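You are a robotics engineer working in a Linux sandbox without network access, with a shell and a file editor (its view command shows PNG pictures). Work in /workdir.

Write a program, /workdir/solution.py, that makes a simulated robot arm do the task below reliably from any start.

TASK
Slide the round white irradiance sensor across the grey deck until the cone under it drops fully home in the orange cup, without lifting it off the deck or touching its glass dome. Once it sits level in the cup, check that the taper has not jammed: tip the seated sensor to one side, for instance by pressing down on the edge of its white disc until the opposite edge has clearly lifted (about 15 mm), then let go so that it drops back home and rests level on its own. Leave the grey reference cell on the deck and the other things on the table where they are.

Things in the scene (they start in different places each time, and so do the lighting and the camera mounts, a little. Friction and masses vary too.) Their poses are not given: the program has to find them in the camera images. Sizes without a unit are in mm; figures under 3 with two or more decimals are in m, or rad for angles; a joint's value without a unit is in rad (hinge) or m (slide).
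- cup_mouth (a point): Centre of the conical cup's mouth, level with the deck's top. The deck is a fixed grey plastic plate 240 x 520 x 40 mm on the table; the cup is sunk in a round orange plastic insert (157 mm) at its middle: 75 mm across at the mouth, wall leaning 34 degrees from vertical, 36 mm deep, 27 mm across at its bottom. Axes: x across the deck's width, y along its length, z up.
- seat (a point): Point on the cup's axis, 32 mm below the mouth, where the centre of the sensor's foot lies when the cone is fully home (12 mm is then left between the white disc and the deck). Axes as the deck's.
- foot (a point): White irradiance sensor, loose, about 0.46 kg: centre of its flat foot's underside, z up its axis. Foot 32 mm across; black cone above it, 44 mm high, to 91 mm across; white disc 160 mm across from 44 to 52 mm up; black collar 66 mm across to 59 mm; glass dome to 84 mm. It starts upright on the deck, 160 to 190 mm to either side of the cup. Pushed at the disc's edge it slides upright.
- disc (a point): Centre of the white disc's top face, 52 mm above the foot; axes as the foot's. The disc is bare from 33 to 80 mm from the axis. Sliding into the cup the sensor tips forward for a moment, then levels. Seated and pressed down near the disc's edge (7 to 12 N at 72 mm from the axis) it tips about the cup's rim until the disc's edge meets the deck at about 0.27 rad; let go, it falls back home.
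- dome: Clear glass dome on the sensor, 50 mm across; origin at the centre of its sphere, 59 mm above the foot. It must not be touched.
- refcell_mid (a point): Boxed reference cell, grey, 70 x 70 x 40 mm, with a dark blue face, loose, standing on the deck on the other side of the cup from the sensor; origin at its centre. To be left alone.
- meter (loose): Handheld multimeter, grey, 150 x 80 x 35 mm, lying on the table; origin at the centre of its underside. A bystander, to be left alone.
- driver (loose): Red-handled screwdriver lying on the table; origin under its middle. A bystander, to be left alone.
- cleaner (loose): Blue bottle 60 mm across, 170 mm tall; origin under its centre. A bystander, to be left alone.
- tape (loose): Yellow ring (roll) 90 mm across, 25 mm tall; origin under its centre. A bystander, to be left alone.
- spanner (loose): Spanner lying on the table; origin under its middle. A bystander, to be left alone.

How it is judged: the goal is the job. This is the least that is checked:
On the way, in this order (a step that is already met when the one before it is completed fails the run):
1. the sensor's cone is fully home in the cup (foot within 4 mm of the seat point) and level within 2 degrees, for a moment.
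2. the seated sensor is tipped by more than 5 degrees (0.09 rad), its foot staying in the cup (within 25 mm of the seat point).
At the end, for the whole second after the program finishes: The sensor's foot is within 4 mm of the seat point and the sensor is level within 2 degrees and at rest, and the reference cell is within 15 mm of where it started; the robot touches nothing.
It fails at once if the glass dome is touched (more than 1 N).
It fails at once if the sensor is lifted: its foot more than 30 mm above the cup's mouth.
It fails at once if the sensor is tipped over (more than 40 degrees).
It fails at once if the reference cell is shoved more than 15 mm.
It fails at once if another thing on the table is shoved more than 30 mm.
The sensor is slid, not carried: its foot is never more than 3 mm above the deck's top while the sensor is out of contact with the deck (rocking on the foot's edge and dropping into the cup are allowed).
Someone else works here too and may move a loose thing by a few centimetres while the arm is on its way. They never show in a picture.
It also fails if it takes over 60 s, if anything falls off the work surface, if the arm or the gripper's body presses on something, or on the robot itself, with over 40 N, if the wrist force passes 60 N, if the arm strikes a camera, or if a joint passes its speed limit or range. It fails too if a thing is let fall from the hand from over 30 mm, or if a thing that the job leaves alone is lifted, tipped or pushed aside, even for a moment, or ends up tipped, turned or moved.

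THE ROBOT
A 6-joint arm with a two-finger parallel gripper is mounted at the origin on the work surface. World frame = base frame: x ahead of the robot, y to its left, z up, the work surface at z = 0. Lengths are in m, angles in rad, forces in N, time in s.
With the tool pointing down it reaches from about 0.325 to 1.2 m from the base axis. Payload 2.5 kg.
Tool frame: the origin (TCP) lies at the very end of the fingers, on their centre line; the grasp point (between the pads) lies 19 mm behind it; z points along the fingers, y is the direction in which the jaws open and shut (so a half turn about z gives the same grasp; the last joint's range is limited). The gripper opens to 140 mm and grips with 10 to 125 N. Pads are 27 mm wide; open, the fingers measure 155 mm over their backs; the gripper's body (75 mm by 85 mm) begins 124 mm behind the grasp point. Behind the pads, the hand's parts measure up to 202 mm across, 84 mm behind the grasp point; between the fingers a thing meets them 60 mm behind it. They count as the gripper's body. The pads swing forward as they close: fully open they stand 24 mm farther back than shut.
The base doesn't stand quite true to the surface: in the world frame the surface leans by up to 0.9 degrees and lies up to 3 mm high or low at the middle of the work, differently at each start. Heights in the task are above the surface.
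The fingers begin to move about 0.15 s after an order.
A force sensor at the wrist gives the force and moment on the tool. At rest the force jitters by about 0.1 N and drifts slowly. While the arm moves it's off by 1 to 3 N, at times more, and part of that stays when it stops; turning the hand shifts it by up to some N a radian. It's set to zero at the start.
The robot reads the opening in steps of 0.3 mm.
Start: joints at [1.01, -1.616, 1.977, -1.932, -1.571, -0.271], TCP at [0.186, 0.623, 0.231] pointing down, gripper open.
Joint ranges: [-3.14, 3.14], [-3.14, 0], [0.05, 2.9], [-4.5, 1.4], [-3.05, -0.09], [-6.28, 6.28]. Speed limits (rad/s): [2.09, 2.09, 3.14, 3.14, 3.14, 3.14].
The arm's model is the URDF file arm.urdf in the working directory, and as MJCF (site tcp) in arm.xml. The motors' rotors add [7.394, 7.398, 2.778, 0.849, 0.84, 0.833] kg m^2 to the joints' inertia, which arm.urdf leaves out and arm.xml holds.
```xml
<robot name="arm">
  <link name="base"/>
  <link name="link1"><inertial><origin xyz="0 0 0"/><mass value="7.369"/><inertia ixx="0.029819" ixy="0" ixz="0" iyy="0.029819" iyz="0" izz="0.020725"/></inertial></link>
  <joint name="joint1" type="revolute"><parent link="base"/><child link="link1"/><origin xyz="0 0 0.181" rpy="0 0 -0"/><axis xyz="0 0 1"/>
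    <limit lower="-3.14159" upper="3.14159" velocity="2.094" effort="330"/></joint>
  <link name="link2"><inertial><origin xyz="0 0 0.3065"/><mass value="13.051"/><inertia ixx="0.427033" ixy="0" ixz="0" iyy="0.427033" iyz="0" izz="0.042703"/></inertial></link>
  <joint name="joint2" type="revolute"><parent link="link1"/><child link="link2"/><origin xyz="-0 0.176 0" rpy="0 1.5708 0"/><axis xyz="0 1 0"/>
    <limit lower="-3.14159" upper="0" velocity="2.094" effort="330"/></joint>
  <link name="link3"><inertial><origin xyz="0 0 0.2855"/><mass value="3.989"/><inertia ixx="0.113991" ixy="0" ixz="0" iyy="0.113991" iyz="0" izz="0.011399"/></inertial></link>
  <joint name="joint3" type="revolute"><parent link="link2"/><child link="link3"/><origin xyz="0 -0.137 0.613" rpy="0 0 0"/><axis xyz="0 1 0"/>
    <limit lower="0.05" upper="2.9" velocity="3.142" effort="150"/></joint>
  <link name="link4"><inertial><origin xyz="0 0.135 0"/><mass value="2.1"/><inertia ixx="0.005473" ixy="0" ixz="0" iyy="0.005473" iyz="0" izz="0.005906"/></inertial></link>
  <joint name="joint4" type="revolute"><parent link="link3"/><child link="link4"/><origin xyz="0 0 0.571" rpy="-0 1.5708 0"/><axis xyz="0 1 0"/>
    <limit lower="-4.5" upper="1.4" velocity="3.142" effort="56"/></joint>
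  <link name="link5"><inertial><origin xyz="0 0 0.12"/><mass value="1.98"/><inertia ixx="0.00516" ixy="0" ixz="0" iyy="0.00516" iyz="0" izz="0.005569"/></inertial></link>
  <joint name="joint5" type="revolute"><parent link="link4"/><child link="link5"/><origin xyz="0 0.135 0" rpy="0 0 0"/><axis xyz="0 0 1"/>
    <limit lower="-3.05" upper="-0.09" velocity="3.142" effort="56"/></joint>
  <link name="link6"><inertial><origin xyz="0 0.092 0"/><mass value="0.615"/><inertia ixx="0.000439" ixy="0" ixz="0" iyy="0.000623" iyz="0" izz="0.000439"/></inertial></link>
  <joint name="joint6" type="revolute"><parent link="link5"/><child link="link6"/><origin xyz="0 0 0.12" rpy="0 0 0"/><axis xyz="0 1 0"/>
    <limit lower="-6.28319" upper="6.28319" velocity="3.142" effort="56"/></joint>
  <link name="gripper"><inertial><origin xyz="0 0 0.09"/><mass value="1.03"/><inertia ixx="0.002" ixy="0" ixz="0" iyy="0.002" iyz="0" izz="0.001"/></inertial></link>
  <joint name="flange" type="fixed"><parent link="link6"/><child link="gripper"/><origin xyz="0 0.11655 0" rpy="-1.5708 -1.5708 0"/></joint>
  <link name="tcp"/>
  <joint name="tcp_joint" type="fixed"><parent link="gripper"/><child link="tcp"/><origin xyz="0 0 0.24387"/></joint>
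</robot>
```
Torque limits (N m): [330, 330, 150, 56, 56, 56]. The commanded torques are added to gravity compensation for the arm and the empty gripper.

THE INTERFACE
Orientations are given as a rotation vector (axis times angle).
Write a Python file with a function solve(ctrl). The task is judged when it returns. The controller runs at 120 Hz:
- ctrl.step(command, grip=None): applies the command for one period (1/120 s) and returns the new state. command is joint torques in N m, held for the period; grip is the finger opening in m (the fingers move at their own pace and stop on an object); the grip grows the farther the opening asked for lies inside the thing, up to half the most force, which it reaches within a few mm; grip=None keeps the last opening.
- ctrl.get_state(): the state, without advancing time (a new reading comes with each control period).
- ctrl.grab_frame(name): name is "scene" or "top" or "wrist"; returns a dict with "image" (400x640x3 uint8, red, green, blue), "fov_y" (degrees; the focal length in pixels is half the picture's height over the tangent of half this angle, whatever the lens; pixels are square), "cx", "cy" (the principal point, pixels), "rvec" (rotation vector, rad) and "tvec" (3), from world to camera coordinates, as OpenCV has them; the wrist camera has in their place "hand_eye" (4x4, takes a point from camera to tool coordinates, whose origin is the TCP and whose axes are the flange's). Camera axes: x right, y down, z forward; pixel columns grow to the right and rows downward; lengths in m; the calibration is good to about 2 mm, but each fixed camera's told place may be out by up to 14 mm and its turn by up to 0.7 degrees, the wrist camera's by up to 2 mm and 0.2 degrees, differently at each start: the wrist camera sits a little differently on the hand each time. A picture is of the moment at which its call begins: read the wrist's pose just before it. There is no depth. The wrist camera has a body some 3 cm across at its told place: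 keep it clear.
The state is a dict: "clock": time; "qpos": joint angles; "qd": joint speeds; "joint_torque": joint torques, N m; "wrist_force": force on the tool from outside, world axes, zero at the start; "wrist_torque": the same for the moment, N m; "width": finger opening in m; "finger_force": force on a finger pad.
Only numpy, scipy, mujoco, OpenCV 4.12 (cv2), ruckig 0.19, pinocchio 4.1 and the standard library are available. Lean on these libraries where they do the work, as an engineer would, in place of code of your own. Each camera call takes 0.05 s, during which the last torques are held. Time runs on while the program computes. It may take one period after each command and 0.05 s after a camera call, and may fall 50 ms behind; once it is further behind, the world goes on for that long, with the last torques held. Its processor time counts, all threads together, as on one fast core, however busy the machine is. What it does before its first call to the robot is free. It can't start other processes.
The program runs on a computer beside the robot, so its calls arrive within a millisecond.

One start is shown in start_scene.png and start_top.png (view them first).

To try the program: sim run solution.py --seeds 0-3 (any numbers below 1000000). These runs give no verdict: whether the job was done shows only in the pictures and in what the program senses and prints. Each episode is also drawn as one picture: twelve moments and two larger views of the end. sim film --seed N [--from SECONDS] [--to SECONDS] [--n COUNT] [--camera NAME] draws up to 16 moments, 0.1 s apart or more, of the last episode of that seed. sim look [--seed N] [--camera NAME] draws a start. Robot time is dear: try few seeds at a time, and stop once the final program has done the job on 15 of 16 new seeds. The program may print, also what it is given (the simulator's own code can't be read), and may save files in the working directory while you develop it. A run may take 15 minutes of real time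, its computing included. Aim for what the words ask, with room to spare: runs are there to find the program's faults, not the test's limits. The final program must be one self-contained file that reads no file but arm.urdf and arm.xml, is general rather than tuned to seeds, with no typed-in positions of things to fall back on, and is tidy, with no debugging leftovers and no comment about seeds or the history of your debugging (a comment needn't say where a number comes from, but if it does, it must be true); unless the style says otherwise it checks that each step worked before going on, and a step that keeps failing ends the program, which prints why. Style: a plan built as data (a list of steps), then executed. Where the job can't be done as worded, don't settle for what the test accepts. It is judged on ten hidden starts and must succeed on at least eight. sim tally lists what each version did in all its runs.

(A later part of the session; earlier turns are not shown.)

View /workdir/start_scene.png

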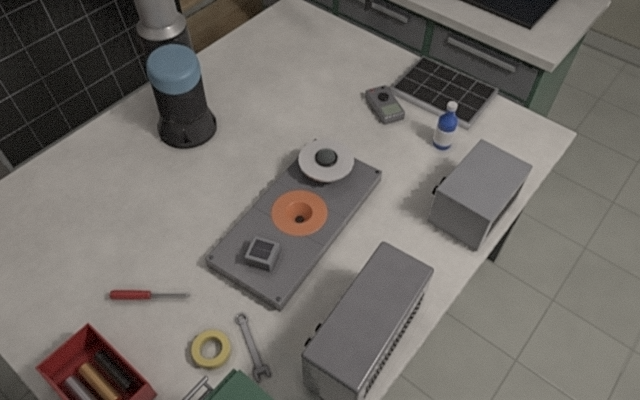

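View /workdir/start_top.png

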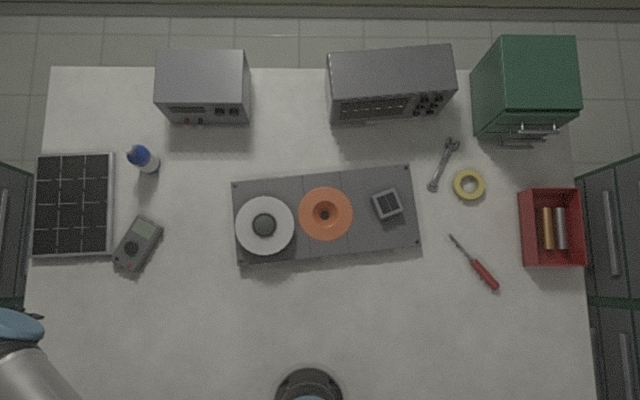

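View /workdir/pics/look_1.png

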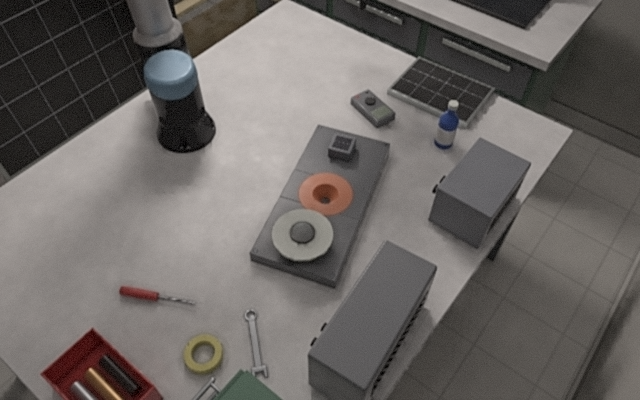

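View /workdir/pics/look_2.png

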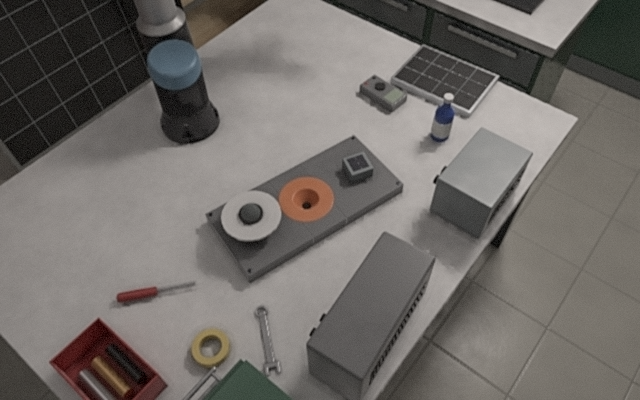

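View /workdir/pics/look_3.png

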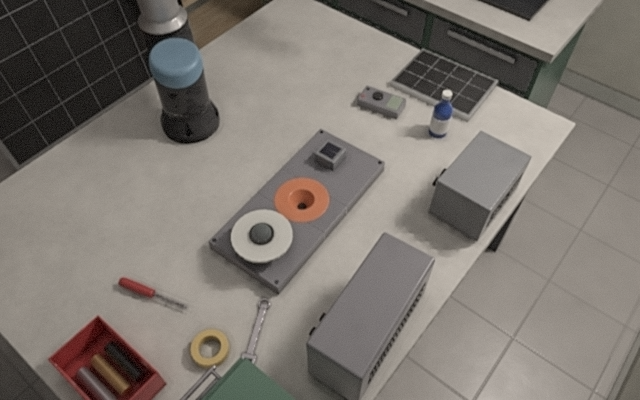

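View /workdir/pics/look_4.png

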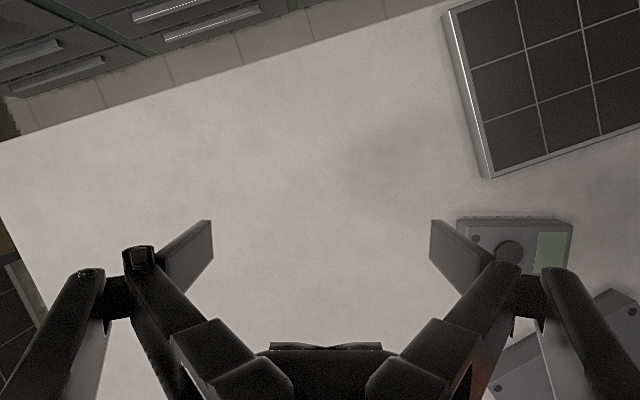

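```bash
cd /workdir; mkdir -p dev; cat > dev/p0.py <<'E'
import numpy as np, pickle, cv2, time
def solve(ctrl):
    s=ctrl.get_state(); print(s)
    out={}
    for n in ("top","scene","wrist"):
        f=ctrl.grab_frame(n); out[n]=f
        print(n,{k:v for k,v in f.items() if k!='image'})
    pickle.dump(out,open('dev/f0_%d.pkl'%(out['top']['image'].sum()%100000),'wb'))
E
sim run dev/p0.py --seeds 0; ls dev
```

```text
seed 0: ran (1.45 s)
  peaks (forces smoothed over 0.04 s; joint_speed as a share of its limit): {'wrist_N': 0.42, 'joint_speed': 0.0}
  printed:
    {'clock': 0.0, 'qpos': array([ 1.00999165, -1.61593335,  1.97831746, -1.93160762, -1.57079906,
           -0.27102117]), 'qd': array([ 1.46321262e-03, -8.44143019e-04, -2.95178447e-03, -1.22626216e-03,
           -2.43193607e-03, -9.64076057e-05]), 'joint_torque': array([ 3.46666206e-02, -4.07869897e+01, -4.45418336e+01, -4.24682372e+00,
           -1.29841123e-02,  1.85809654e-03]), 'wrist_force': array([0., 0., 0.]), 'wrist_torque': array([-3.83993669e-05, -5.40291360e-04,  3.26827863e-04]), 'finger_force': 0.0, 'width': 0.13997500000000002}
    top {'fov_y': 50.68078945082934, 'cx': 317.2809688810754, 'cy': 205.4317576342446, 'rvec': array([ 2.11230439, -2.14127411,  0.18081143]), 'tvec': array([-0.00728021,  0.56270664,  1.13386407])}
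    scene {'fov_y': 40.981879217679776, 'cx': 317.6287348036045, 'cy': 195.99877694804007, 'rvec': array([ 2.36147689,  0.839526  , -0.27791347]), 'tvec': array([-0.41890996, -0.20842931,  1.77055699])}
    wrist {'fov_y': 63.57846756049728, 'cx': 317.41201471272217, 'cy': 198.62837050391582, 'hand_eye': array([[-2.23051275e-04, -9.79866541e-01, -1.99653482e-01,
             6.62333514e-02],
           [ 9.99999875e-01, -1.29273079e-04, -4.82740803e-04,
            -3.32047372e-03],
           [ 4.47211740e-04, -1.99653565e-01,  9.79866447e-01,
            -2.23636383e-01],
           [ 0.00000000e+00,  0.00000000e+00,  0.00000000e+00,
             1.00000000e+00]])}
1 run
f0_29875.pkl
p0.py
```

```bash
cd /workdir; cat > dev/arm.py <<'E'
import cv2
import mujoco
import numpy as np
from scipy.optimize import least_squares
from scipy.spatial.transform import Rotation
DT=1/120
class Arm:
    def __init__(s, ctrl):
        s.m=mujoco.MjModel.from_xml_path("arm.xml"); s.m.opt.gravity[:]=0; s.d=mujoco.MjData(s.m)
        s.ctrl=ctrl; s.state=ctrl.get_state(); s.q=s.state["qpos"].copy(); s.I=np.zeros(6); s.grip=None; s.log=[]
    def fk(s,q):
        s.d.qpos[:]=q; mujoco.mj_kinematics(s.m,s.d)
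        return s.d.site_xpos[0].copy(), s.d.site_xmat[0].reshape(3,3).copy()
    def ik(s,p,R,q):
        q=q.copy(); J=np.zeros((6,6))
        for _ in range(20):
            pp,RR=s.fk(q); e=np.r_[p-pp,cv2.Rodrigues(R@RR.T)[0].ravel()]
            if np.abs(e).max()<1e-7: break
            mujoco.mj_comPos(s.m,s.d); mujoco.mj_jacSite(s.m,s.d,J[:3],J[3:],0); q+=np.linalg.solve(J,e)
        return q
    def step(s,q,qd=np.zeros(6),qdd=np.zeros(6)):
        st=s.state; w=30.
        e=q-st["qpos"]; s.I=np.clip(s.I+e*DT*w*w*8,-4,4)
        s.d.qpos[:]=st["qpos"]; s.d.qvel[:]=qd; s.d.qacc[:]=qdd+w*w*e+1.6*w*(qd-st["qd"])+s.I
        mujoco.mj_inverse(s.m,s.d); tau=s.d.qfrc_inverse.copy()
        s.state=s.ctrl.step(tau,s.grip); s.q=q
        s.log.append(np.r_[st["clock"],q,st["qpos"],qd,st["qd"],tau,st["wrist_force"],st["width"]])
    def hold(s,t):
        for _ in range(int(t/DT)): s.step(s.q)
    def move(s,p,R,T):
        p0,R0=s.fk(s.q); rv=cv2.Rodrigues(R@R0.T)[0].ravel(); n=int(T/DT); qd0=np.zeros(6)
        for i in range(1,n+1):
            u=i/n; a=u**3*(10-15*u+6*u*u)
            q=s.ik(p0+a*(p-p0),cv2.Rodrigues(a*rv)[0]@R0,s.q); qd=(q-s.q)/DT
            qprev=s.q; s.step(qprev,(qd+qd0)/2,(qd-qd0)/DT); s.q=q; qd0=qd
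    def grab(s,n):
        q=s.ctrl.get_state()["qpos"]; f=dict(s.ctrl.grab_frame(n)); s.state=s.ctrl.get_state()
        if n=="wrist":
            p,R=s.fk(q); H=f["hand_eye"]; f["R"]=R@H[:3,:3]; f["p"]=p+R@H[:3,3]; f["tcp"]=(p,R)
        else:
            R=cv2.Rodrigues(np.array(f["rvec"]))[0]; f["R"]=R.T; f["p"]=-R.T@f["tvec"]
        f["f"]=200/np.tan(np.radians(f["fov_y"])/2)
        return f
def down(yaw):
    c,s=np.cos(yaw),np.sin(yaw); return np.array([[c,s,0],[s,-c,0],[0,0,-1.]])
def back(f,uv,z):
    d=f["R"]@np.array([(uv[0]-f["cx"])/f["f"],(uv[1]-f["cy"])/f["f"],1]); return f["p"]+d*(z-f["p"][2])/d[2]
E
cat dev/arm.py - > dev/p1.py <<'E'
import pickle
def solve(ctrl):
    a=Arm(ctrl); a.hold(.1); F=[a.grab("top"),a.grab("scene")]
    p,R=a.fk(a.q); print(p,R,F[0]["p"],F[1]["p"])
    hsv=cv2.cvtColor(F[0]["image"],cv2.COLOR_RGB2HSV)
    m=cv2.inRange(hsv,(4,110,70),(17,255,255)); n,l,st,c=cv2.connectedComponentsWithStats(m); k=1+st[1:,4].argmax()
    cup=back(F[0],c[k],.04); print(cup)
    a.grip=.06
    def look(d,z,yaw,T):
        a.move(np.r_[cup[:2]+d,z],down(yaw),T); a.hold(.3); F.append(a.grab("wrist"))
    y=-np.pi/2
    look([0,.1],.3,y,2.5); look([0,.2],.2,y,1); look([0,.03],.16,y,1); look([0,-.12],.2,y,1);look([.12,0],.2,y,1); a.grip=0; look([-.12,0],.2,y,1.3)
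    F.append(a.grab("scene"))
    pickle.dump((F,np.array(a.log)),open('dev/f1_%d.pkl'%(cup[0]*1e4),'wb'))
E
sim run dev/p1.py --seeds 0-1; ls dev pics
```

```text
seed 0: ran (11.45 s)
  peaks (forces smoothed over 0.04 s; joint_speed as a share of its limit): {'wrist_N': 1.71, 'joint_speed': 0.49}
  printed:
    [0.18543715 0.62239416 0.23034255] [[ 2.85740603e-01  9.58306637e-01 -8.34604025e-04]
     [ 9.58305790e-01 -2.85741518e-01 -1.34062904e-03]
     [-1.52321473e-03 -4.16733720e-04 -9.99998753e-01]] [ 0.35576547 -0.02062614  1.2146378 ] [ 1.10394926 -0.70952263  1.27736998]
    [ 0.54674539 -0.02702046  0.04      ]
seed 1: ran (11.45 s)
  peaks (forces smoothed over 0.04 s; joint_speed as a share of its limit): {'wrist_N': 1.66, 'joint_speed': 0.41}
  printed:
    [0.18543004 0.62240427 0.23035005] [[ 2.85750276e-01  9.58303759e-01 -8.28229437e-04]
     [ 9.58302934e-01 -2.85751175e-01 -1.32377274e-03]
     [-1.50524393e-03 -4.15426272e-04 -9.99998781e-01]] [0.34242646 0.00379892 1.22985303] [ 1.12558028 -0.71915463  1.22954792]
    [0.51865094 0.07106017 0.04      ]
seed 0 drawn, picture: /workdir/pics/film_3_0.png
seed 1 drawn, picture: /workdir/pics/film_3_1.png
2 run
dev:
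arm.py
f0_29875.pkl
f1_5186.pkl
f1_5467.pkl
p0.py
p1.py

pics:
film_3_0.png
film_3_1.png
look_1.png
look_2.png
look_3.png
look_4.png
```

```bash
cd /workdir; cat > dev/v.py <<'E'
import pickle,numpy as np,cv2,sys
for nm in sys.argv[1:]:
    F,L=pickle.load(open(nm,'rb'))
    im=[f['image'] for f in F if 'tcp' in f]
    cv2.imwrite(nm[:-4]+'.png',np.vstack([np.hstack(im[i:i+2]) for i in (0,2,4)])[...,::-1])
    e=L[:,1:7]-L[:,7:13]; print(np.abs(e).max(0)*1e3, e[-1]*1e3)
    np.set_printoptions(precision=2,suppress=True,linewidth=170)
    print(np.c_[L[:,0],e*1e3,L[:,25:35]][::20][:40])
E
python dev/v.py dev/f1_*.pkl | head -50
```

View /workdir/dev/f1_5467.png

View /workdir/dev/f1_5186.png

View /workdir/pics/film_3_0.png

```text
[0.32600739 0.90268139 0.37380603 0.27001828 0.52548154 0.65000266] [ 0.02928625  0.03503108 -0.03734205  0.00609282 -0.02193479 -0.01513067]
[[  0.     0.     0.     0.     0.     0.     0.     0.31  -0.18   0.66   0.05  -0.13  -0.1    0.     0.     0.     0.14]
 [  0.27   0.01  -0.18  -0.04   0.01  -0.11  -0.12  -0.52  -1.59   0.78   0.26   0.15   0.54   0.2    0.36   0.1    0.14]
 [  0.43   0.02   0.19   0.03   0.07   0.13   0.13  -6.    -3.95   1.93   0.14  -0.03   1.1   -0.45   0.64  -0.38   0.12]
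 [  0.6   -0.05  -0.03  -0.    -0.02   0.     0.09  -8.04  -5.43   1.69   0.41  -0.09   1.72  -0.78   1.02  -0.36   0.08]
 [  0.77   0.    -0.02   0.05   0.04   0.02   0.1   -9.9   -5.73   0.68   0.09  -0.19   1.67  -0.99   1.33  -0.85   0.06]
 [  0.93  -0.04   0.02   0.04   0.    -0.02   0.06 -10.59   0.68   2.37   0.51  -0.14   1.71  -3.18   0.23  -0.58   0.06]
 [  1.1   -0.02  -0.01   0.03  -0.02   0.02   0.11 -11.25  -0.45  -0.28   0.19  -0.11   1.42  -4.82  -0.03  -0.21   0.06]
 [  1.27  -0.06   0.01   0.02   0.02  -0.01   0.08  -8.41   2.59  -1.06   0.14  -0.06   1.01  -3.26   1.08   0.27   0.06]
 [  1.43   0.01   0.02  -0.03   0.01  -0.01   0.02  -5.45   8.04  -0.22   0.08   0.07   0.65  -1.33   2.48  -2.49   0.06]
 [  1.6   -0.03  -0.01  -0.03   0.01  -0.03  -0.     0.03   8.05  -0.63  -0.12   0.07   0.4   -6.63   4.07  -2.03   0.06]
 [  1.77   0.02   0.06  -0.07   0.01   0.01  -0.05   2.75   5.16  -1.    -0.15  -0.07  -0.07  -7.14   3.05   0.54   0.06]
 [  1.93   0.05  -0.02  -0.02  -0.01  -0.01  -0.01   5.19   1.49   0.2   -0.04  -0.01  -0.54  -3.62   4.1   -0.78   0.06]
 [  2.1    0.07   0.04   0.03  -0.01  -0.03  -0.12   7.28  -2.33   0.62  -0.07   0.25  -0.88  -5.25   4.01  -0.22   0.06]
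 [  2.27   0.09  -0.05  -0.01  -0.05  -0.02  -0.03   7.66  -0.66   2.77   0.24  -0.02  -1.1   -4.01   4.36   0.61   0.06]
 [  2.43   0.     0.01   0.06   0.02   0.02  -0.12   6.74  -3.03   1.35   0.09   0.19  -1.1   -5.29   3.92  -0.03   0.06]
 [  2.6    0.06   0.09   0.04   0.    -0.01  -0.1    3.07  -0.05   1.11   0.12   0.05  -0.66  -5.2    5.49   0.16   0.06]
 [  2.77   0.02  -0.03   0.04   0.04  -0.01   0.     0.21   0.5    0.87   0.22  -0.03   0.01  -5.29   5.43   0.08   0.06]
 [  2.93   0.01   0.01  -0.06   0.03   0.01  -0.     0.61   0.86   0.41   0.16  -0.08  -0.    -5.21   5.34  -0.17   0.06]
 [  3.15  -0.     0.04  -0.02  -0.08   0.    -0.01   7.41   4.11   2.68  -0.69   0.1    0.72  -4.98   4.82   0.83   0.06]
 [  3.32   0.     0.03  -0.05  -0.05  -0.02   0.04  10.54   8.7    4.83  -0.75   0.19   1.01  -5.58   4.5    0.17   0.06]
 [  3.48   0.02   0.04  -0.01  -0.04  -0.01   0.05   4.32   5.74   1.63  -0.48   0.04   0.49  -4.43   4.9   -0.24   0.06]
 [  3.65   0.04  -0.01   0.02  -0.01  -0.03   0.06  -3.2   -1.54  -0.95   0.34   0.02  -0.37  -4.72   5.72  -1.85   0.06]
 [  3.82  -0.01   0.04   0.03   0.02   0.06  -0.09  -9.89  -8.06  -3.49   0.82  -0.07  -0.8   -4.66   6.34  -1.32   0.06]
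 [  3.98  -0.07  -0.03   0.01   0.06   0.02  -0.06  -5.8   -4.59  -1.81   0.48   0.01  -0.56  -5.52   6.01  -0.54   0.06]
 [  4.15  -0.1   -0.01  -0.02   0.01  -0.03  -0.02  -0.12  -0.44   0.38   0.04  -0.04  -0.05  -5.3    5.48  -0.02   0.06]
 [  4.32  -0.    -0.01  -0.04   0.04  -0.04   0.01  -1.14  -0.92  -0.93  -0.14  -0.1    0.09  -5.2    5.3   -0.27   0.06]
 [  4.53  -0.07  -0.08   0.    -0.05  -0.06  -0.06 -13.12  -4.83   4.38  -0.16  -0.19  -1.3   -4.56   7.01   0.48   0.06]
 [  4.7   -0.04  -0.02  -0.01  -0.05   0.02  -0.09 -17.73  -2.57   4.17  -0.23  -0.22  -1.51  -4.     5.49  -0.68   0.06]
 [  4.87  -0.04  -0.02  -0.01  -0.03  -0.01  -0.05  -8.16   3.35   0.56  -0.09  -0.13  -0.84  -4.78   6.2    0.23   0.06]
 [  5.03  -0.05  -0.05  -0.02   0.04   0.03  -0.02   8.14   2.24  -2.82  -0.02   0.13   0.69  -5.81   3.65   0.39   0.06]
 [  5.2    0.02   0.03  -0.01   0.01  -0.01   0.08  15.81   0.45  -1.74   0.27   0.24   1.43  -5.55   3.97  -0.32   0.06]
 [  5.37   0.07   0.04  -0.02   0.02  -0.01   0.01   5.9   -1.66  -1.85   0.03   0.05   0.42  -5.26   4.66  -0.21   0.06]
 [  5.53   0.06   0.02  -0.03   0.    -0.03   0.05   0.03  -0.69  -0.04  -0.15   0.01   0.07  -5.06   5.28   0.29   0.06]
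 [  5.75   0.23  -0.15  -0.2    0.    -0.12  -0.08   5.83  -5.46  -3.31  -0.09  -0.25  -0.26  -5.07   5.78   0.23   0.06]
 [  5.92  -0.16   0.08   0.16   0.02   0.06   0.01 -17.25  -3.13  -0.47   0.48  -0.19  -1.43  -5.78   7.33  -0.62   0.06]
 [  6.08  -0.05   0.05   0.06   0.01  -0.03  -0.07 -15.08   1.13  -1.42   0.18  -0.24  -1.38  -3.94   5.73   0.26   0.06]
 [  6.25  -0.08  -0.03  -0.04   0.02   0.    -0.06  -3.79   4.54  -0.56   0.07   0.01  -0.21  -5.04   6.52   0.99   0.06]
 [  6.42   0.05   0.03  -0.     0.03  -0.     0.04  10.19   1.72  -0.24  -0.18   0.24   0.91  -4.9    4.91   0.88   0.06]
 [  6.58  -0.     0.02   0.    -0.04  -0.07   0.03  12.7   -0.51   2.2   -0.26   0.29   1.18  -5.7    3.98   0.9    0.06]
 [  6.75   0.1    0.01  -0.03  -0.01   0.03   0.1   -0.23   0.59   0.01  -0.05  -0.07  -0.01  -5.07   5.19   0.08   0.06]]
[0.22 0.34 0.42 0.24 0.44 0.45] [ 0.01  0.03 -0.01  0.01 -0.04 -0.03]
[[  0.     0.     0.     0.     0.     0.     0.    -0.71   0.88   0.89   0.12   0.09   0.     0.     0.     0.     0.14]
 [  0.27   0.02  -0.02   0.02  -0.02   0.12   0.11  -1.98  -2.91  -0.31  -0.06  -0.08   0.18  -0.46  -0.16  -0.26   0.14]
 [  0.43  -0.05   0.09   0.03   0.01  -0.07  -0.07  -6.32  -5.56   1.61   0.29  -0.1    1.21  -0.52   0.32  -0.13   0.12]
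 [  0.6   -0.04  -0.03  -0.    -0.02  -0.     0.1   -8.42  -8.7    1.66   0.14   0.01   1.46  -0.84   0.76  -0.15   0.08]
 [  0.77  -0.05  -0.01   0.02  -0.01   0.05   0.09 -11.37 -10.08   0.41   0.12  -0.03   1.68  -1.77   0.     1.56   0.06]
 [  0.93  -0.05  -0.03   0.04   0.03   0.01   0.09 -13.98  -4.87  -0.48   0.23  -0.13   1.46   1.32  -0.74  -1.83   0.06]
 [  1.1   -0.1   -0.05   0.     0.02   0.03   0.03 -15.13  -2.16  -1.01   0.19  -0.1    0.98   2.91  -1.37  -0.65   0.06]
 [  1.27  -0.03  -0.01   0.01   0.04  -0.03   0.03 -11.47   5.99  -1.28   0.19  -0.21   0.83   2.99  -2.66  -0.24   0.06]
```

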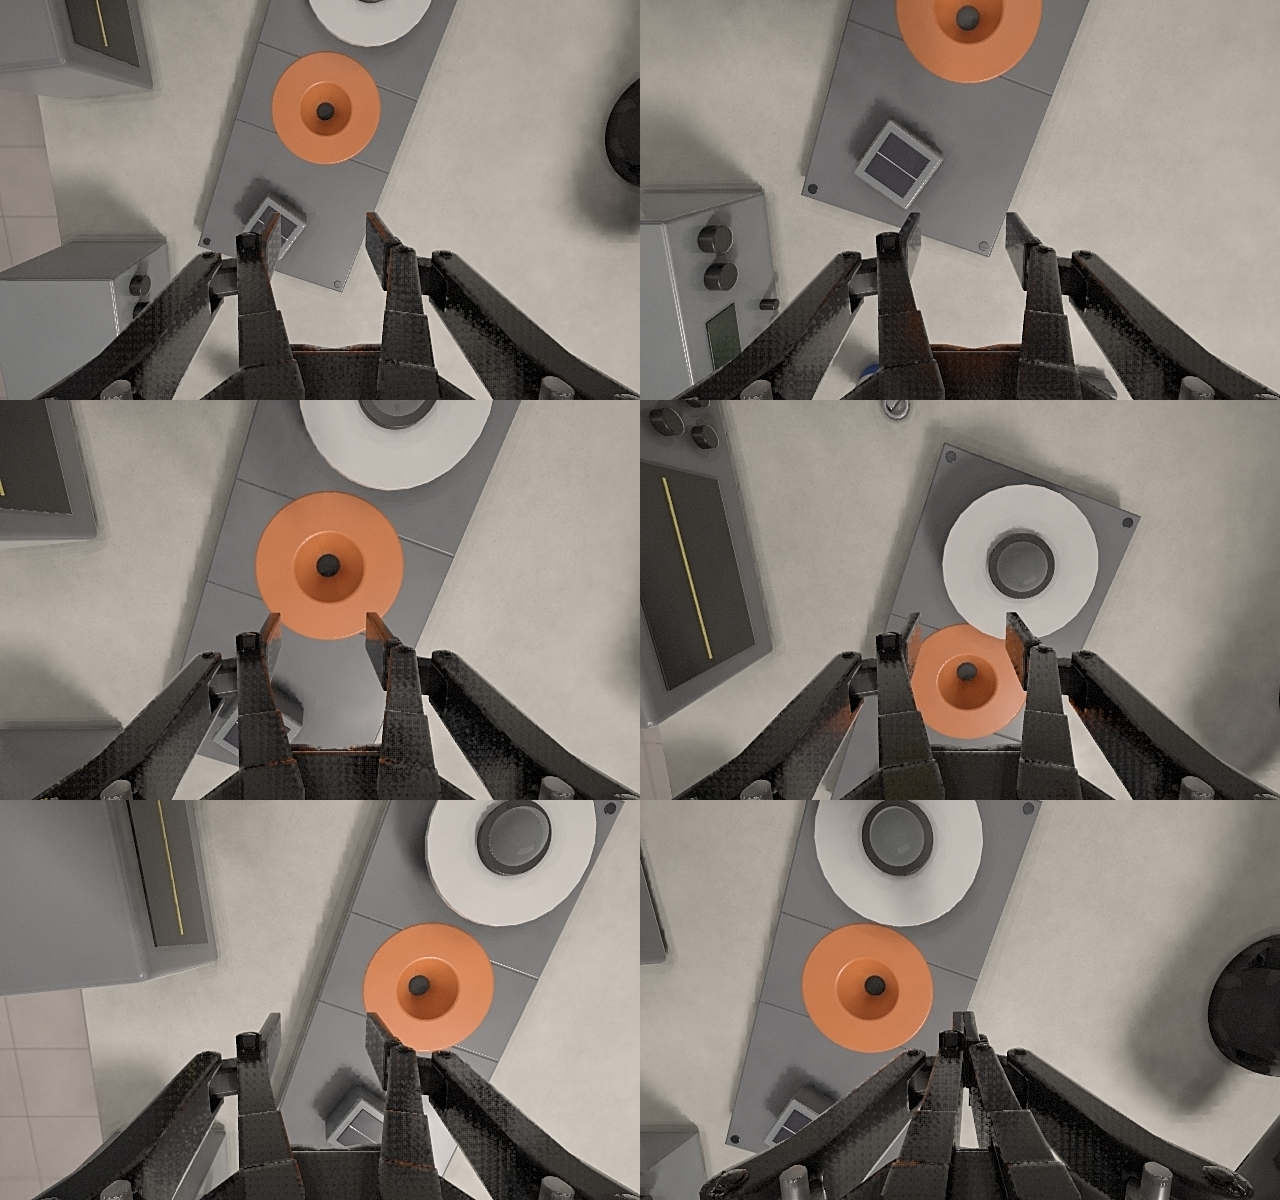

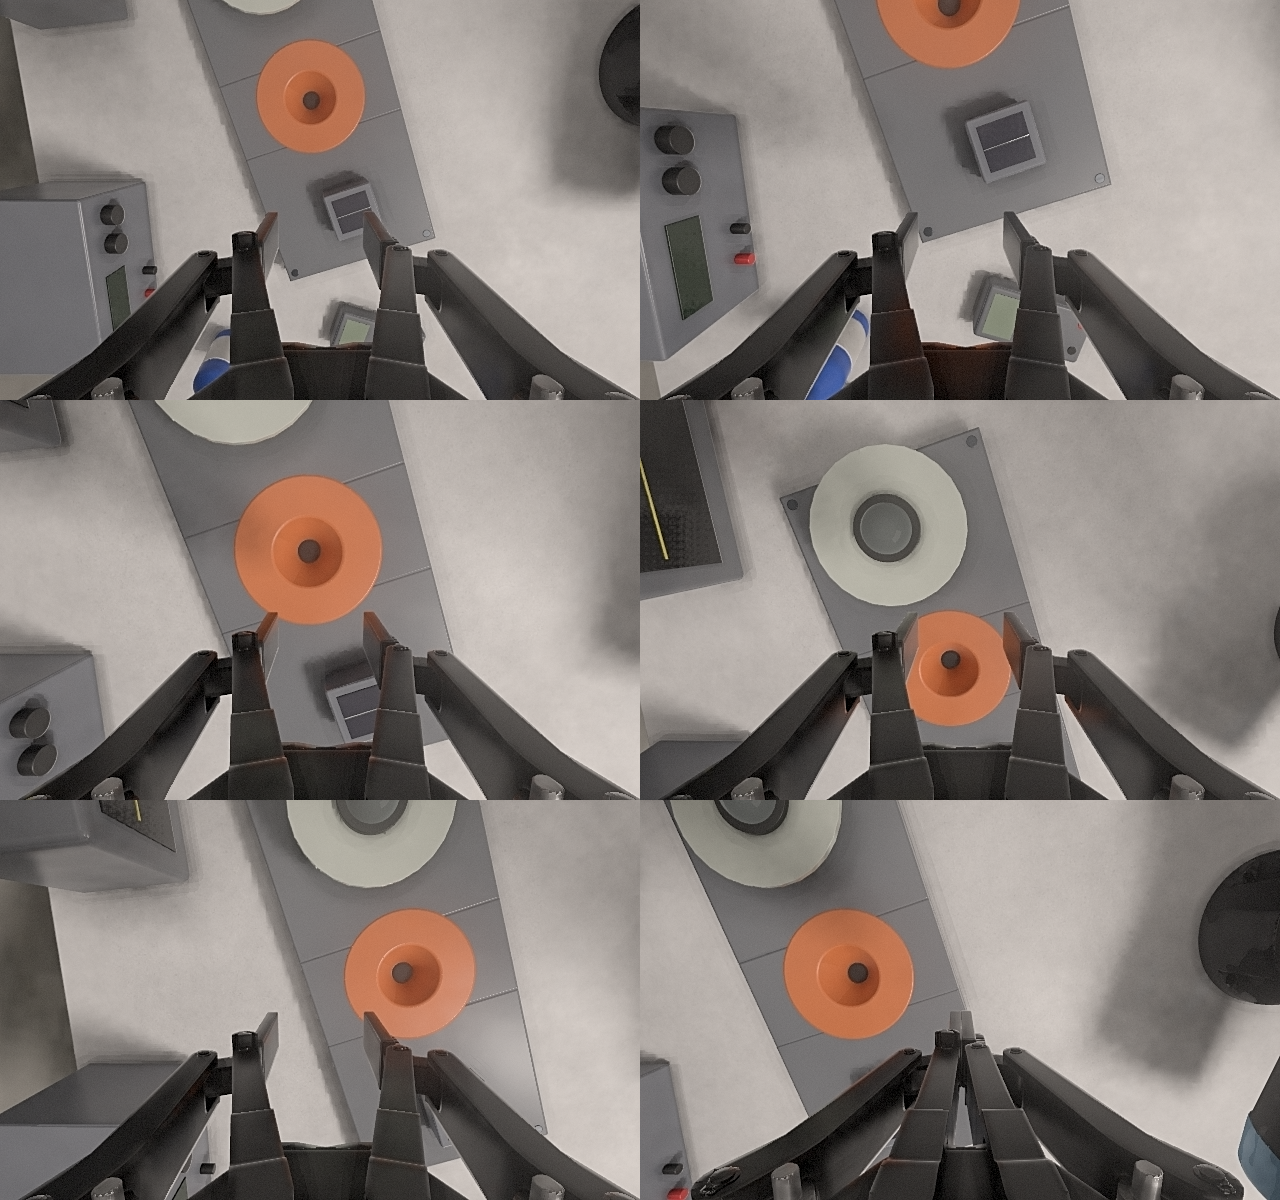

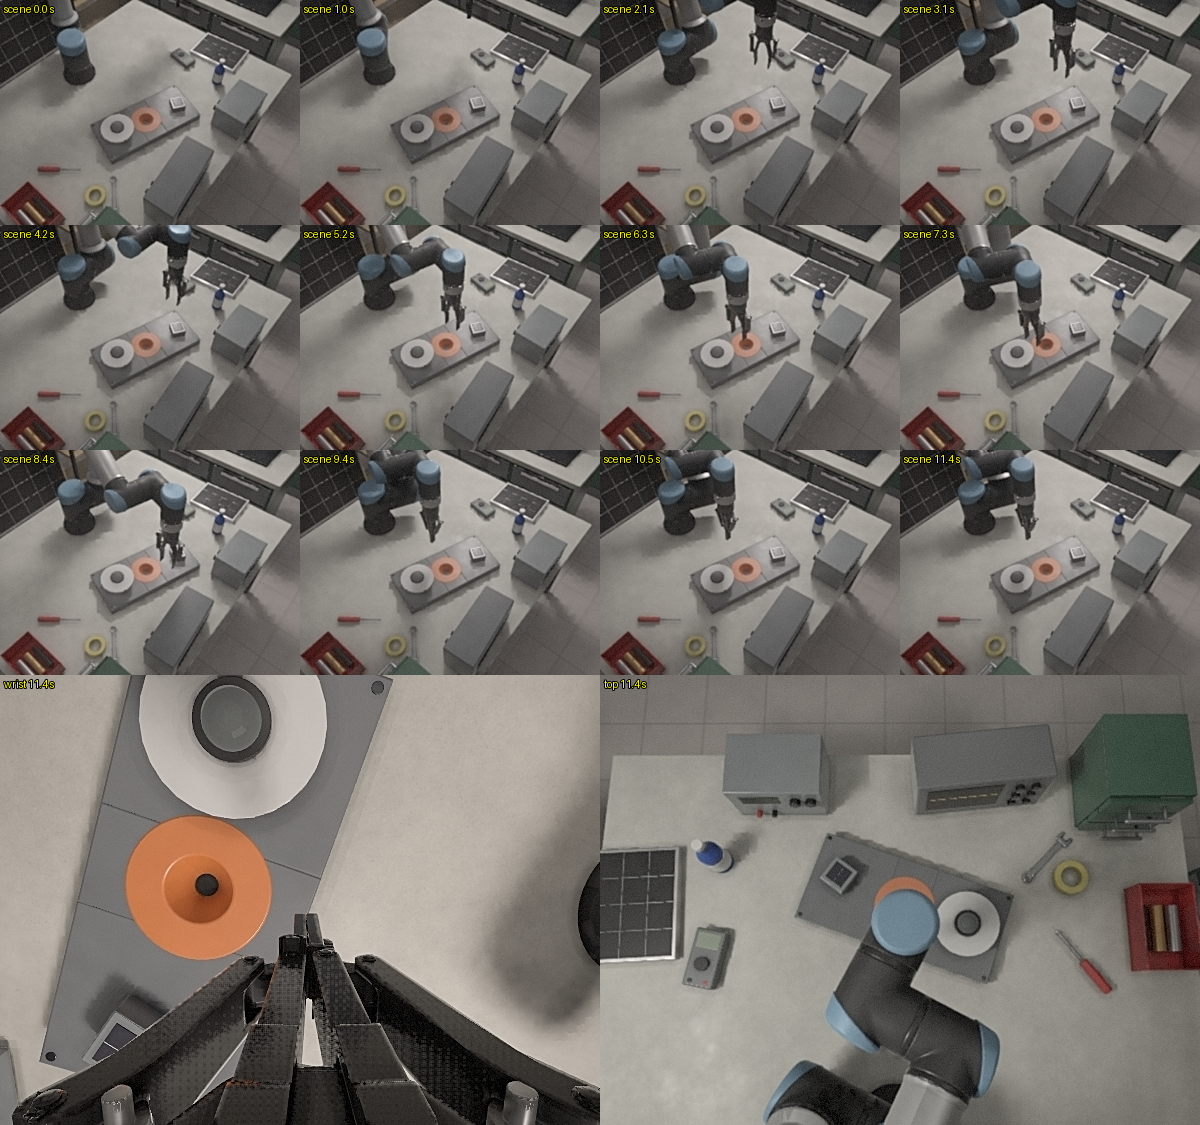

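```bash
cd /workdir; cat > solution.py <<'E'
"""Slide the irradiance sensor into its cup, then tip it to check that the taper is free.

The overhead camera gives rough places and the wrist camera measures them by fitting
the known circles of the cup and the sensor. The sensor is pushed by the edge of its
disc, cradled between the half-open fingers, and tipped with the shut fingertips.
The job is the list PLAN at the end of the file. Units are m, rad, N and s.
"""
from collections import deque
from dataclasses import dataclass
from typing import Callable

import cv2
import mujoco
import numpy as np
from ruckig import InputParameter, Ruckig, Trajectory
from scipy.optimize import least_squares

DT = 1 / 120
UP = np.array([0.0, 0.0, 1.0])

# Sizes of the things and of the hand.
DECK_HEIGHT = 0.040
INSERT_RADIUS = 0.0785
MOUTH_RADIUS = 0.0375
DISC_RADIUS = 0.080
DISC_THICKNESS = 0.008
DISC_HEIGHT = 0.052         # top of the disc above the foot
SEAT_DEPTH = 0.032
COLLAR_RADIUS = 0.033
COLLAR_HEIGHT = 0.007
PAD_HALF_WIDTH = 0.0135

# Looking.
LOOK_HEIGHT = 0.125         # fingertips above the thing looked at
LOOK_BACK = 0.090           # fingertips behind it
LOOK_SIDE = 0.060           # the two views lie this far to either side
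HAND_ROW = 205              # the hand fills the wrist picture from this row down

# Pushing.
PUSH_OPENING = 0.060
PUSH_REACH = PAD_HALF_WIDTH + np.sqrt(DISC_RADIUS**2 - (PUSH_OPENING / 2)**2)
PUSH_HEIGHT = 0.009         # fingertips above the deck
PUSH_GAP = 0.018            # room left behind the disc while coming down
PUSH_STRIDE = 0.050
PUSH_SPEED = 0.045
DROP_ZONE = 0.055           # the last stroke starts this far from the cup's axis
DROP_SPEED = 0.025
PUSH_FORCE_LIMIT = 15.0

# Tipping.
PRESS_RADIUS = 0.071
PRESS_SPEED = 0.008
PRESS_FORCE_LIMIT = 25.0
TOUCH_FORCE = 3.0
LIFT_WANTED = 0.015
LIFT_AIM = 0.017

# What counts as home.
HOME_OFFSET = 0.003
HOME_TILT = np.radians(1.5)


class StepFailed(Exception):
    """A step did not work; the message says why."""


def require(condition, why):
    if not condition:
        raise StepFailed(why)


def unit(v):
    return v / np.linalg.norm(v)


def flat(v):
    return np.array([v[0], v[1], 0.0])


def angle_between(a, b):
    return np.arctan2(np.linalg.norm(np.cross(a, b)), a @ b)


# ---------------------------------------------------------------- vision

@dataclass
class View:
    """A picture with its pinhole camera; rotation takes camera axes to world axes."""
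    image: np.ndarray
    focal: float
    centre: np.ndarray
    rotation: np.ndarray
    position: np.ndarray
    rows: int               # only the rows above this one show the scene

    def project(self, points):
        local = (points - self.position) @ self.rotation
        return self.focal * local[..., :2] / local[..., 2:] + self.centre

    def rays(self, pixels):
        xy = (pixels - self.centre) / self.focal
        return np.concatenate([xy, np.ones_like(xy[..., :1])], -1) @ self.rotation.T

    def shows(self, pixels):
        return ((pixels > 1) & (pixels < (self.image.shape[1] - 2, self.rows - 2))).all(-1)

    def whiteness(self):
        return self.image[..., 2].astype(np.float32)

    def orangeness(self):
        return self.image[..., 0].astype(np.float32) - self.image[..., 2]


@dataclass
class Pose:
    """Centre and axis of a round thing."""
    centre: np.ndarray
    axis: np.ndarray


@dataclass
class Rim:
    """A circular edge on a thing's axis, with a cylindrical wall below it."""
    radius: float
    height: float
    wall: float
    channel: Callable
    outward: int            # sign of the channel's change going outward
    on_wall_foot: bool      # where the wall faces the camera, use its lower edge


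CUP_RIMS = [Rim(INSERT_RADIUS, 0.0, 0.0, View.orangeness, -1, True)]
SENSOR_RIMS = [Rim(DISC_RADIUS, 0.0, DISC_THICKNESS, View.whiteness, -1, False),
               Rim(COLLAR_RADIUS, COLLAR_HEIGHT, COLLAR_HEIGHT, View.whiteness, +1, True)]


def sample(channel, pixels):
    return cv2.remap(channel, pixels.astype(np.float32), None, cv2.INTER_LINEAR)


def spokes(axis, count):
    """Unit vectors spread evenly around an axis."""
    u = unit(np.cross([0.0, 1.0, 0.0], axis))
    angles = np.linspace(0, 2 * np.pi, count, endpoint=False)[:, None]
    return np.cos(angles) * u + np.sin(angles) * np.cross(axis, u)


def spot_cup(view):
    """Rough centre of the cup's mouth: the orange blob most like the insert in size."""
    hsv = cv2.cvtColor(cv2.GaussianBlur(view.image, (3, 3), 0), cv2.COLOR_RGB2HSV)
    mask = cv2.inRange(hsv, (4, 90, 50), (19, 255, 255))
    found = []
    for contour in cv2.findContours(mask, cv2.RETR_EXTERNAL, cv2.CHAIN_APPROX_NONE)[0]:
        rays = view.rays(contour[:, 0].astype(float))
        points = view.position + rays * (DECK_HEIGHT - view.position[2]) / rays[:, 2:]
        points = points[:, :2].astype(np.float32)
        centre, radius = cv2.minEnclosingCircle(points)
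        fill = cv2.contourArea(points) / (np.pi * INSERT_RADIUS**2)
        found.append((abs(radius / INSERT_RADIUS - 1) + abs(fill - 1), centre))
    require(found and min(found)[0] < 0.6, "the orange cup is not in the picture")
    return np.array([*min(found)[1], DECK_HEIGHT])


def spot_sensor(view, near, reach):
    """Rough centre of the disc within reach of a point: a white ring round a dark collar."""
    steps = np.linspace(-reach, reach, 2 * int(max(reach / 0.006, 15)) + 1)
    offsets = np.stack(np.meshgrid(steps, steps, [0.0]), -1).reshape(-1, 3)
    places = near + offsets[np.linalg.norm(offsets, axis=1) <= reach]
    channel = cv2.GaussianBlur(view.whiteness(), (3, 3), 0)

    def ring(radii):
        points = np.concatenate([r * spokes(UP, 12) for r in radii])
        pixels = view.project(places[:, None] + points)
        return sample(channel, pixels), view.shows(pixels)

    white, white_shown = ring((0.044, 0.068))
    dark, dark_shown = ring((0.029,))
    count = np.maximum(white_shown.sum(1), 1)
    mean = (white * white_shown).sum(1) / count
    spread = np.sqrt(((white - mean[:, None])**2 * white_shown).sum(1) / count)
    score = mean - spread - (dark * dark_shown).sum(1) / np.maximum(dark_shown.sum(1), 1)
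    score[dark_shown.mean(1) < 0.5] = 0
    require(score.max() > 25, "the white sensor is not in the picture")
    return places[score.argmax()]


def trace_rim(view, rim, pose, window):
    """Edge points near a rim's expected outline, as (origins, rays, heights along the axis)."""
    radial = spokes(pose.axis, 120)
    facing = radial @ (view.position - pose.centre) > rim.radius
    heights = rim.height - rim.wall * facing
    points = pose.centre + heights[:, None] * pose.axis + rim.radius * radial
    pixels = view.project(points)
    normals = view.project(points + 1e-3 * radial) - pixels
    normals /= np.linalg.norm(normals, axis=1, keepdims=True)
    shifts = np.arange(-window - 1, window + 1.1, 0.5)
    lines = pixels[:, None] + shifts[:, None] * normals[:, None]
    profile = rim.outward * sample(rim.channel(view), lines)
    slope = profile[:, 3:] - profile[:, :-3]
    best = slope[:, 1:-1].argmax(1) + 1
    before, peak, after = (slope[np.arange(len(best)), best + k] for k in (-1, 0, 1))
    shift = shifts[best] + 0.75 + 0.25 * (after - before) / np.maximum(2 * peak - before - after, 1e-3)
    good = view.shows(lines).all(1) & (peak > 12) & (peak >= np.maximum(before, after))
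    if not rim.on_wall_foot:
        good &= ~facing
    rays = view.rays((pixels + shift[:, None] * normals)[good])
    return np.broadcast_to(view.position, rays.shape), rays, heights[good]


def fit_pose(views, rims, guess, free_axis=True, windows=(12, 5, 3)):
    """Refine a pose so that the rims lie on the edges in all the views."""
    def pose_of(x):
        return Pose(x[:3], unit(np.array([x[3], x[4], 1.0])) if free_axis else guess.axis)

    def misses(x):
        pose = pose_of(x)
        start = origins - pose.centre
        hits = start + rays * ((heights - start @ pose.axis) / (rays @ pose.axis))[:, None]
        return np.linalg.norm(hits - heights[:, None] * pose.axis, axis=1) - radii

    x = np.concatenate([guess.centre, guess.axis[:2] / guess.axis[2] if free_axis else []])
    for window in windows:
        traces = [(*trace_rim(view, rim, pose_of(x), window), rim) for view in views for rim in rims]
        origins, rays, heights = (np.concatenate([t[k] for t in traces]) for k in range(3))
        radii = np.concatenate([np.full(len(t[1]), t[3].radius) for t in traces])
        require(len(radii) > 30, "too little of the outline is in the picture")
        x = least_squares(misses, x, loss="soft_l1" if window > 3 else "cauchy",
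                          f_scale=4e-4, x_scale="jac", xtol=1e-5, max_nfev=25).x
    on_rim = np.abs(misses(x)) < 0.001
    for rim in rims:
        require(on_rim[radii == rim.radius].sum() > 25 * len(views), "the outline does not fit the picture")
    return pose_of(x)


# ---------------------------------------------------------------- arm

class Arm:
    """Computed-torque control of the arm along straight lines, with the tool pointing down.

    A tool pose is a position and a yaw, the heading of the tool's x axis (the camera's side).
    """
    BANDWIDTH = 30.0

    def __init__(self, ctrl):
        self.model = mujoco.MjModel.from_xml_path("arm.xml")
        self.model.opt.gravity[:] = 0
        self.data = mujoco.MjData(self.model)
        self.ctrl = ctrl
        self.state = ctrl.get_state()
        self.target = self.state["qpos"].copy()
        self.integral = np.zeros(6)
        self.torques = deque([np.zeros(6)], maxlen=12)
        self.forces = deque([np.zeros(3)], maxlen=5)
        self.grip = None
        self.position, rotation = self.forward(self.target)
        self.yaw = np.arctan2(rotation[1, 0], rotation[0, 0])
        self.target = self.inverse(self.position, self.yaw)

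    @property
    def force(self):
        return np.mean(self.forces, axis=0)

    @property
    def heading(self):
        return np.array([np.cos(self.yaw), np.sin(self.yaw), 0.0])

    def forward(self, q):
        self.data.qpos[:] = q
        mujoco.mj_kinematics(self.model, self.data)
        return self.data.site_xpos[0].copy(), self.data.site_xmat[0].reshape(3, 3).copy()

    def inverse(self, position, yaw):
        c, s = np.cos(yaw), np.sin(yaw)
        rotation = np.array([[c, s, 0], [s, -c, 0], [0, 0, -1]])
        q, jacobian = self.target.copy(), np.zeros((6, 6))
        for _ in range(2):
            p, r = self.forward(q)
            error = np.concatenate([position - p, 0.5 * np.cross(r.T, rotation.T).sum(0)])
            mujoco.mj_comPos(self.model, self.data)
            mujoco.mj_jacSite(self.model, self.data, jacobian[:3], jacobian[3:], 0)
            q += np.linalg.solve(jacobian, error)
        return q

    def servo(self, speed=0.0, acceleration=0.0):
        """One control period towards the joint target."""
        w, error = self.BANDWIDTH, self.target - self.state["qpos"]
        self.integral = np.clip(self.integral + 8 * w * w * error * DT, -4, 4)
        self.data.qpos[:] = self.state["qpos"]
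        self.data.qvel[:] = speed
        self.data.qacc[:] = acceleration + w * w * error + 1.6 * w * (speed - self.state["qd"]) + self.integral
        mujoco.mj_inverse(self.model, self.data)
        self.torques.append(self.data.qfrc_inverse.copy())
        self.state = self.ctrl.step(self.torques[-1], self.grip)
        self.forces.append(self.state["wrist_force"])

    def hold(self, seconds):
        for _ in range(round(seconds / DT)):
            self.servo()

    def set_opening(self, opening):
        """Order an opening and wait until the fingers have reached it."""
        self.grip = opening
        for _ in range(round(2.5 / DT)):
            if abs(self.state["width"] - opening) < 0.002:
                return
            self.servo()
        raise StepFailed("the fingers did not reach their opening")

    def move(self, position, heading=None, speed=0.4, force_limit=None, acceleration=1.2):
        """Go in a straight line. Returns False if the force changed by more than force_limit."""
        start, start_yaw, turn = self.position, self.yaw, 0.0
        if heading is not None:
            # Yaw stays within half a turn of straight ahead, which joint 6 can always follow.
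            turn = np.arctan2(heading[1], heading[0]) - start_yaw
        length = max(np.linalg.norm(position - start), 0.25 * abs(turn), 1e-5)
        request, profile = InputParameter(1), Trajectory(1)
        request.target_position = [length]
        request.max_velocity, request.max_acceleration = [speed], [acceleration]
        request.max_jerk = [10 * acceleration]
        Ruckig(1).calculate(request, profile)

        force_before, last_speed = self.force, np.zeros(6)
        for tick in range(1, int(profile.duration / DT) + 2):
            share = profile.at_time(min(tick * DT, profile.duration))[0][0] / length
            self.position, self.yaw = start + share * (position - start), start_yaw + share * turn
            q = self.inverse(self.position, self.yaw)
            joint_speed = (q - self.target) / DT
            self.servo((joint_speed + last_speed) / 2, (joint_speed - last_speed) / DT)
            self.target, last_speed = q, joint_speed
            if force_limit and np.linalg.norm(self.force - force_before) > force_limit:
                return False
        return True

    def shift(self, offset, **options):
        return self.move(self.position + offset, **options)

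    def look(self, camera="wrist"):
        """Settle and take a picture, leaving the mean holding torque on the joints."""
        self.hold(0.2)
        self.state = self.ctrl.step(np.mean(self.torques, axis=0), self.grip)
        tcp, tool = self.forward(self.state["qpos"])
        frame = self.ctrl.grab_frame(camera)
        image = np.asarray(frame["image"])
        if camera == "wrist":
            mount = np.asarray(frame["hand_eye"])
            rotation, position, rows = tool @ mount[:3, :3], tcp + tool @ mount[:3, 3], HAND_ROW
        else:
            rotation = cv2.Rodrigues(np.asarray(frame["rvec"], float))[0].T
            position, rows = -rotation @ frame["tvec"], len(image)
        focal = len(image) / 2 / np.tan(np.radians(frame["fov_y"]) / 2)
        return View(image, focal, np.array([frame["cx"], frame["cy"]]), rotation, position, rows)
E
cat > dev/t1.py <<'E'
import sys,pickle,time,glob; sys.path.insert(0,'.')
from solution import *
np.set_printoptions(precision=4,suppress=True)
for nm in sorted(glob.glob('dev/f1_*.pkl')):
    F,L=pickle.load(open(nm,'rb'))
    V=[View(f['image'],f['f'],np.array([f['cx'],f['cy']]),f['R'],f['p'],205 if 'tcp' in f else 400) for f in F]
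    t=time.process_time();c=spot_cup(V[0]); s=spot_sensor(V[0],c+.052*UP,.25); print(c,s,time.process_time()-t)
    for i in (2,3,4,6,7):
        try:
            t=time.process_time();g=spot_cup(V[i]);p=fit_pose([V[i]],CUP_RIMS,Pose(g,UP),False); print(i,g,p,time.process_time()-t)
        except StepFailed as e: print(i,e)
    for ii in ((6,7),(2,4),(2,3,4,6,7)): print(ii,fit_pose([V[i] for i in ii],CUP_RIMS,Pose(p.centre,UP)))
    for i in (5,6,7):
        try:
            t=time.process_time();g=spot_sensor(V[i],s,.07);p=fit_pose([V[i]],SENSOR_RIMS,Pose(g,UP)); print(i,g,p,time.process_time()-t)
        except StepFailed as e: print(i,e)
    try: print(fit_pose([V[i] for i in (5,6,7)],SENSOR_RIMS,p))
    except StepFailed as e: print(e)
E
python dev/t1.py
```

```text
[0.5189 0.0708 0.04  ] [ 0.5799 -0.106   0.092 ] 0.12273312599999997
2 [0.5328 0.0552 0.04  ] Pose(centre=array([0.5327, 0.055 , 0.038 ]), axis=array([0., 0., 1.])) 0.04561861800000022
3 the orange cup is not in the picture
4 [0.5408 0.0697 0.04  ] Pose(centre=array([0.5324, 0.0553, 0.0389]), axis=array([0., 0., 1.])) 0.0443581019999999
6 [0.5325 0.0572 0.04  ] Pose(centre=array([0.5324, 0.0553, 0.0402]), axis=array([0., 0., 1.])) 0.039072757000000014
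7 [0.5328 0.0554 0.04  ] Pose(centre=array([0.5337, 0.0554, 0.037 ]), axis=array([0., 0., 1.])) 0.042402593000000266
(6, 7) Pose(centre=array([0.5327, 0.0556, 0.0399]), axis=array([0.0165, 0.0084, 0.9998]))
(2, 4) Pose(centre=array([0.5331, 0.0549, 0.039 ]), axis=array([ 0.035 , -0.0191,  0.9992]))
(2, 3, 4, 6, 7) Pose(centre=array([0.5329, 0.0551, 0.0396]), axis=array([ 0.0216, -0.0102,  0.9997]))
5 [ 0.5939 -0.12    0.092 ] Pose(centre=array([ 0.5927, -0.1196,  0.0898]), axis=array([ 0.03  , -0.0145,  0.9994])) 0.052326582999999705
6 the outline does not fit the picture
7 [ 0.5939 -0.1153  0.092 ] Pose(centre=array([ 0.5932, -0.12  ,  0.0903]), axis=array([0.0189, 0.013 , 0.9997])) 0.04633953000000002
Pose(centre=array([ 0.5926, -0.1196,  0.0904]), axis=array([ 0.028 , -0.0201,  0.9994]))
[ 0.5474 -0.0279  0.04  ] [ 0.4926 -0.1803  0.092 ] 0.09459548100000026
2 [ 0.5387 -0.0266  0.04  ] Pose(centre=array([ 0.5387, -0.0265,  0.0424]), axis=array([0., 0., 1.])) 0.03648357899999999
3 [ 0.5383 -0.0267  0.04  ] Pose(centre=array([ 0.5384, -0.0268,  0.0432]), axis=array([0., 0., 1.])) 0.037796988999999837
4 [ 0.5423 -0.0106  0.04  ] Pose(centre=array([ 0.5381, -0.0264,  0.0429]), axis=array([0., 0., 1.])) 0.043876878999999924
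6 [ 0.5377 -0.0244  0.04  ] Pose(centre=array([ 0.5382, -0.0265,  0.0424]), axis=array([0., 0., 1.])) 0.029362433000000188
7 [ 0.5396 -0.026   0.04  ] Pose(centre=array([ 0.5382, -0.0262,  0.0435]), axis=array([0., 0., 1.])) 0.02840503200000022
(6, 7) Pose(centre=array([ 0.5383, -0.0264,  0.043 ]), axis=array([-0.0025, -0.0074,  1.    ]))
(2, 4) Pose(centre=array([ 0.5391, -0.0267,  0.0427]), axis=array([ 0.0476, -0.0177,  0.9987]))
(2, 3, 4, 6, 7) Pose(centre=array([ 0.5384, -0.0266,  0.043 ]), axis=array([-0.    , -0.0104,  0.9999]))
5 [ 0.4832 -0.1803  0.092 ] Pose(centre=array([ 0.4859, -0.1802,  0.092 ]), axis=array([-0.0092, -0.0197,  0.9998])) 0.04767129100000034
6 [ 0.4786 -0.185   0.092 ] Pose(centre=array([ 0.4857, -0.1807,  0.0918]), axis=array([-0.0066, -0.0121,  0.9999])) 0.048307141
7 [ 0.4879 -0.185   0.092 ] Pose(centre=array([ 0.4865, -0.1805,  0.0927]), axis=array([ 0.0054, -0.0147,  0.9999])) 0.046457411000000004
Pose(centre=array([ 0.4862, -0.1804,  0.0928]), axis=array([-0.0102, -0.0165,  0.9998]))
```

```bash
cd /workdir; cat > dev/t2.py <<'E'
import sys,pickle,time,glob; sys.path.insert(0,'.')
from solution import *
import solution
np.set_printoptions(precision=4,suppress=True)
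def overlay(v,rims,p,S=4,W=110):
    im=cv2.resize(v.image,None,fx=S,fy=S,interpolation=cv2.INTER_CUBIC)
    for r in rims:
        o,ray,h=trace_rim(v,r,p,3)
        px=v.project(o+ray)
        for q in px: cv2.circle(im,tuple(((q+.5)*S-.5).round().astype(int)),1,(255,0,0),-1)
        for q in v.project(p.centre+r.height*p.axis+r.radius*spokes(p.axis,60)): cv2.circle(im,tuple(((q+.5)*S-.5).round().astype(int)),1,(0,0,255),-1)
    c=((v.project(p.centre))*S).astype(int); im=np.pad(im,((W*S,)*2,(W*S,)*2,(0,0)))
    return im[c[1]:c[1]+2*W*S,c[0]:c[0]+2*W*S]
if __name__=="__main__":
  out=[]
  for nm in sorted(glob.glob('dev/f1_*.pkl')):
    F,L=pickle.load(open(nm,'rb'))
    V=[View(f['image'],f['f'],np.array([f['cx'],f['cy']]),f['R'],f['p'],205 if 'tcp' in f else 400) for f in F]
    c=spot_cup(V[0]); s=spot_sensor(V[0],c+.052*UP,.25)
    g=spot_sensor(V[5],s,.07);p=fit_pose([V[5]],SENSOR_RIMS,Pose(g,UP))
    out.append(np.hstack([overlay(V[i],SENSOR_RIMS,p,W=90) for i in (5,6)]))
  cv2.imwrite('dev/o.png',np.vstack(out)[...,::-1])
E
python dev/t2.py
```

View /workdir/dev/o.png

```text
Traceback (most recent call last):
  File "/workdir/dev/t2.py", line 21, in <module>
    out.append(np.hstack([overlay(V[i],SENSOR_RIMS,p,W=90) for i in (5,6)]))
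               ~~~~~~~~~^^^^^^^^^^^^^^^^^^^^^^^^^^^^^^^^^^^^^^^^^^^^^^^^^^^
ValueError: all the input array dimensions except for the concatenation axis must match exactly, but along dimension 0, the array at index 0 has size 720 and the array at index 1 has size 0
```

```text
The path /workdir/dev/o.png does not exist. Please provide a valid path.
```

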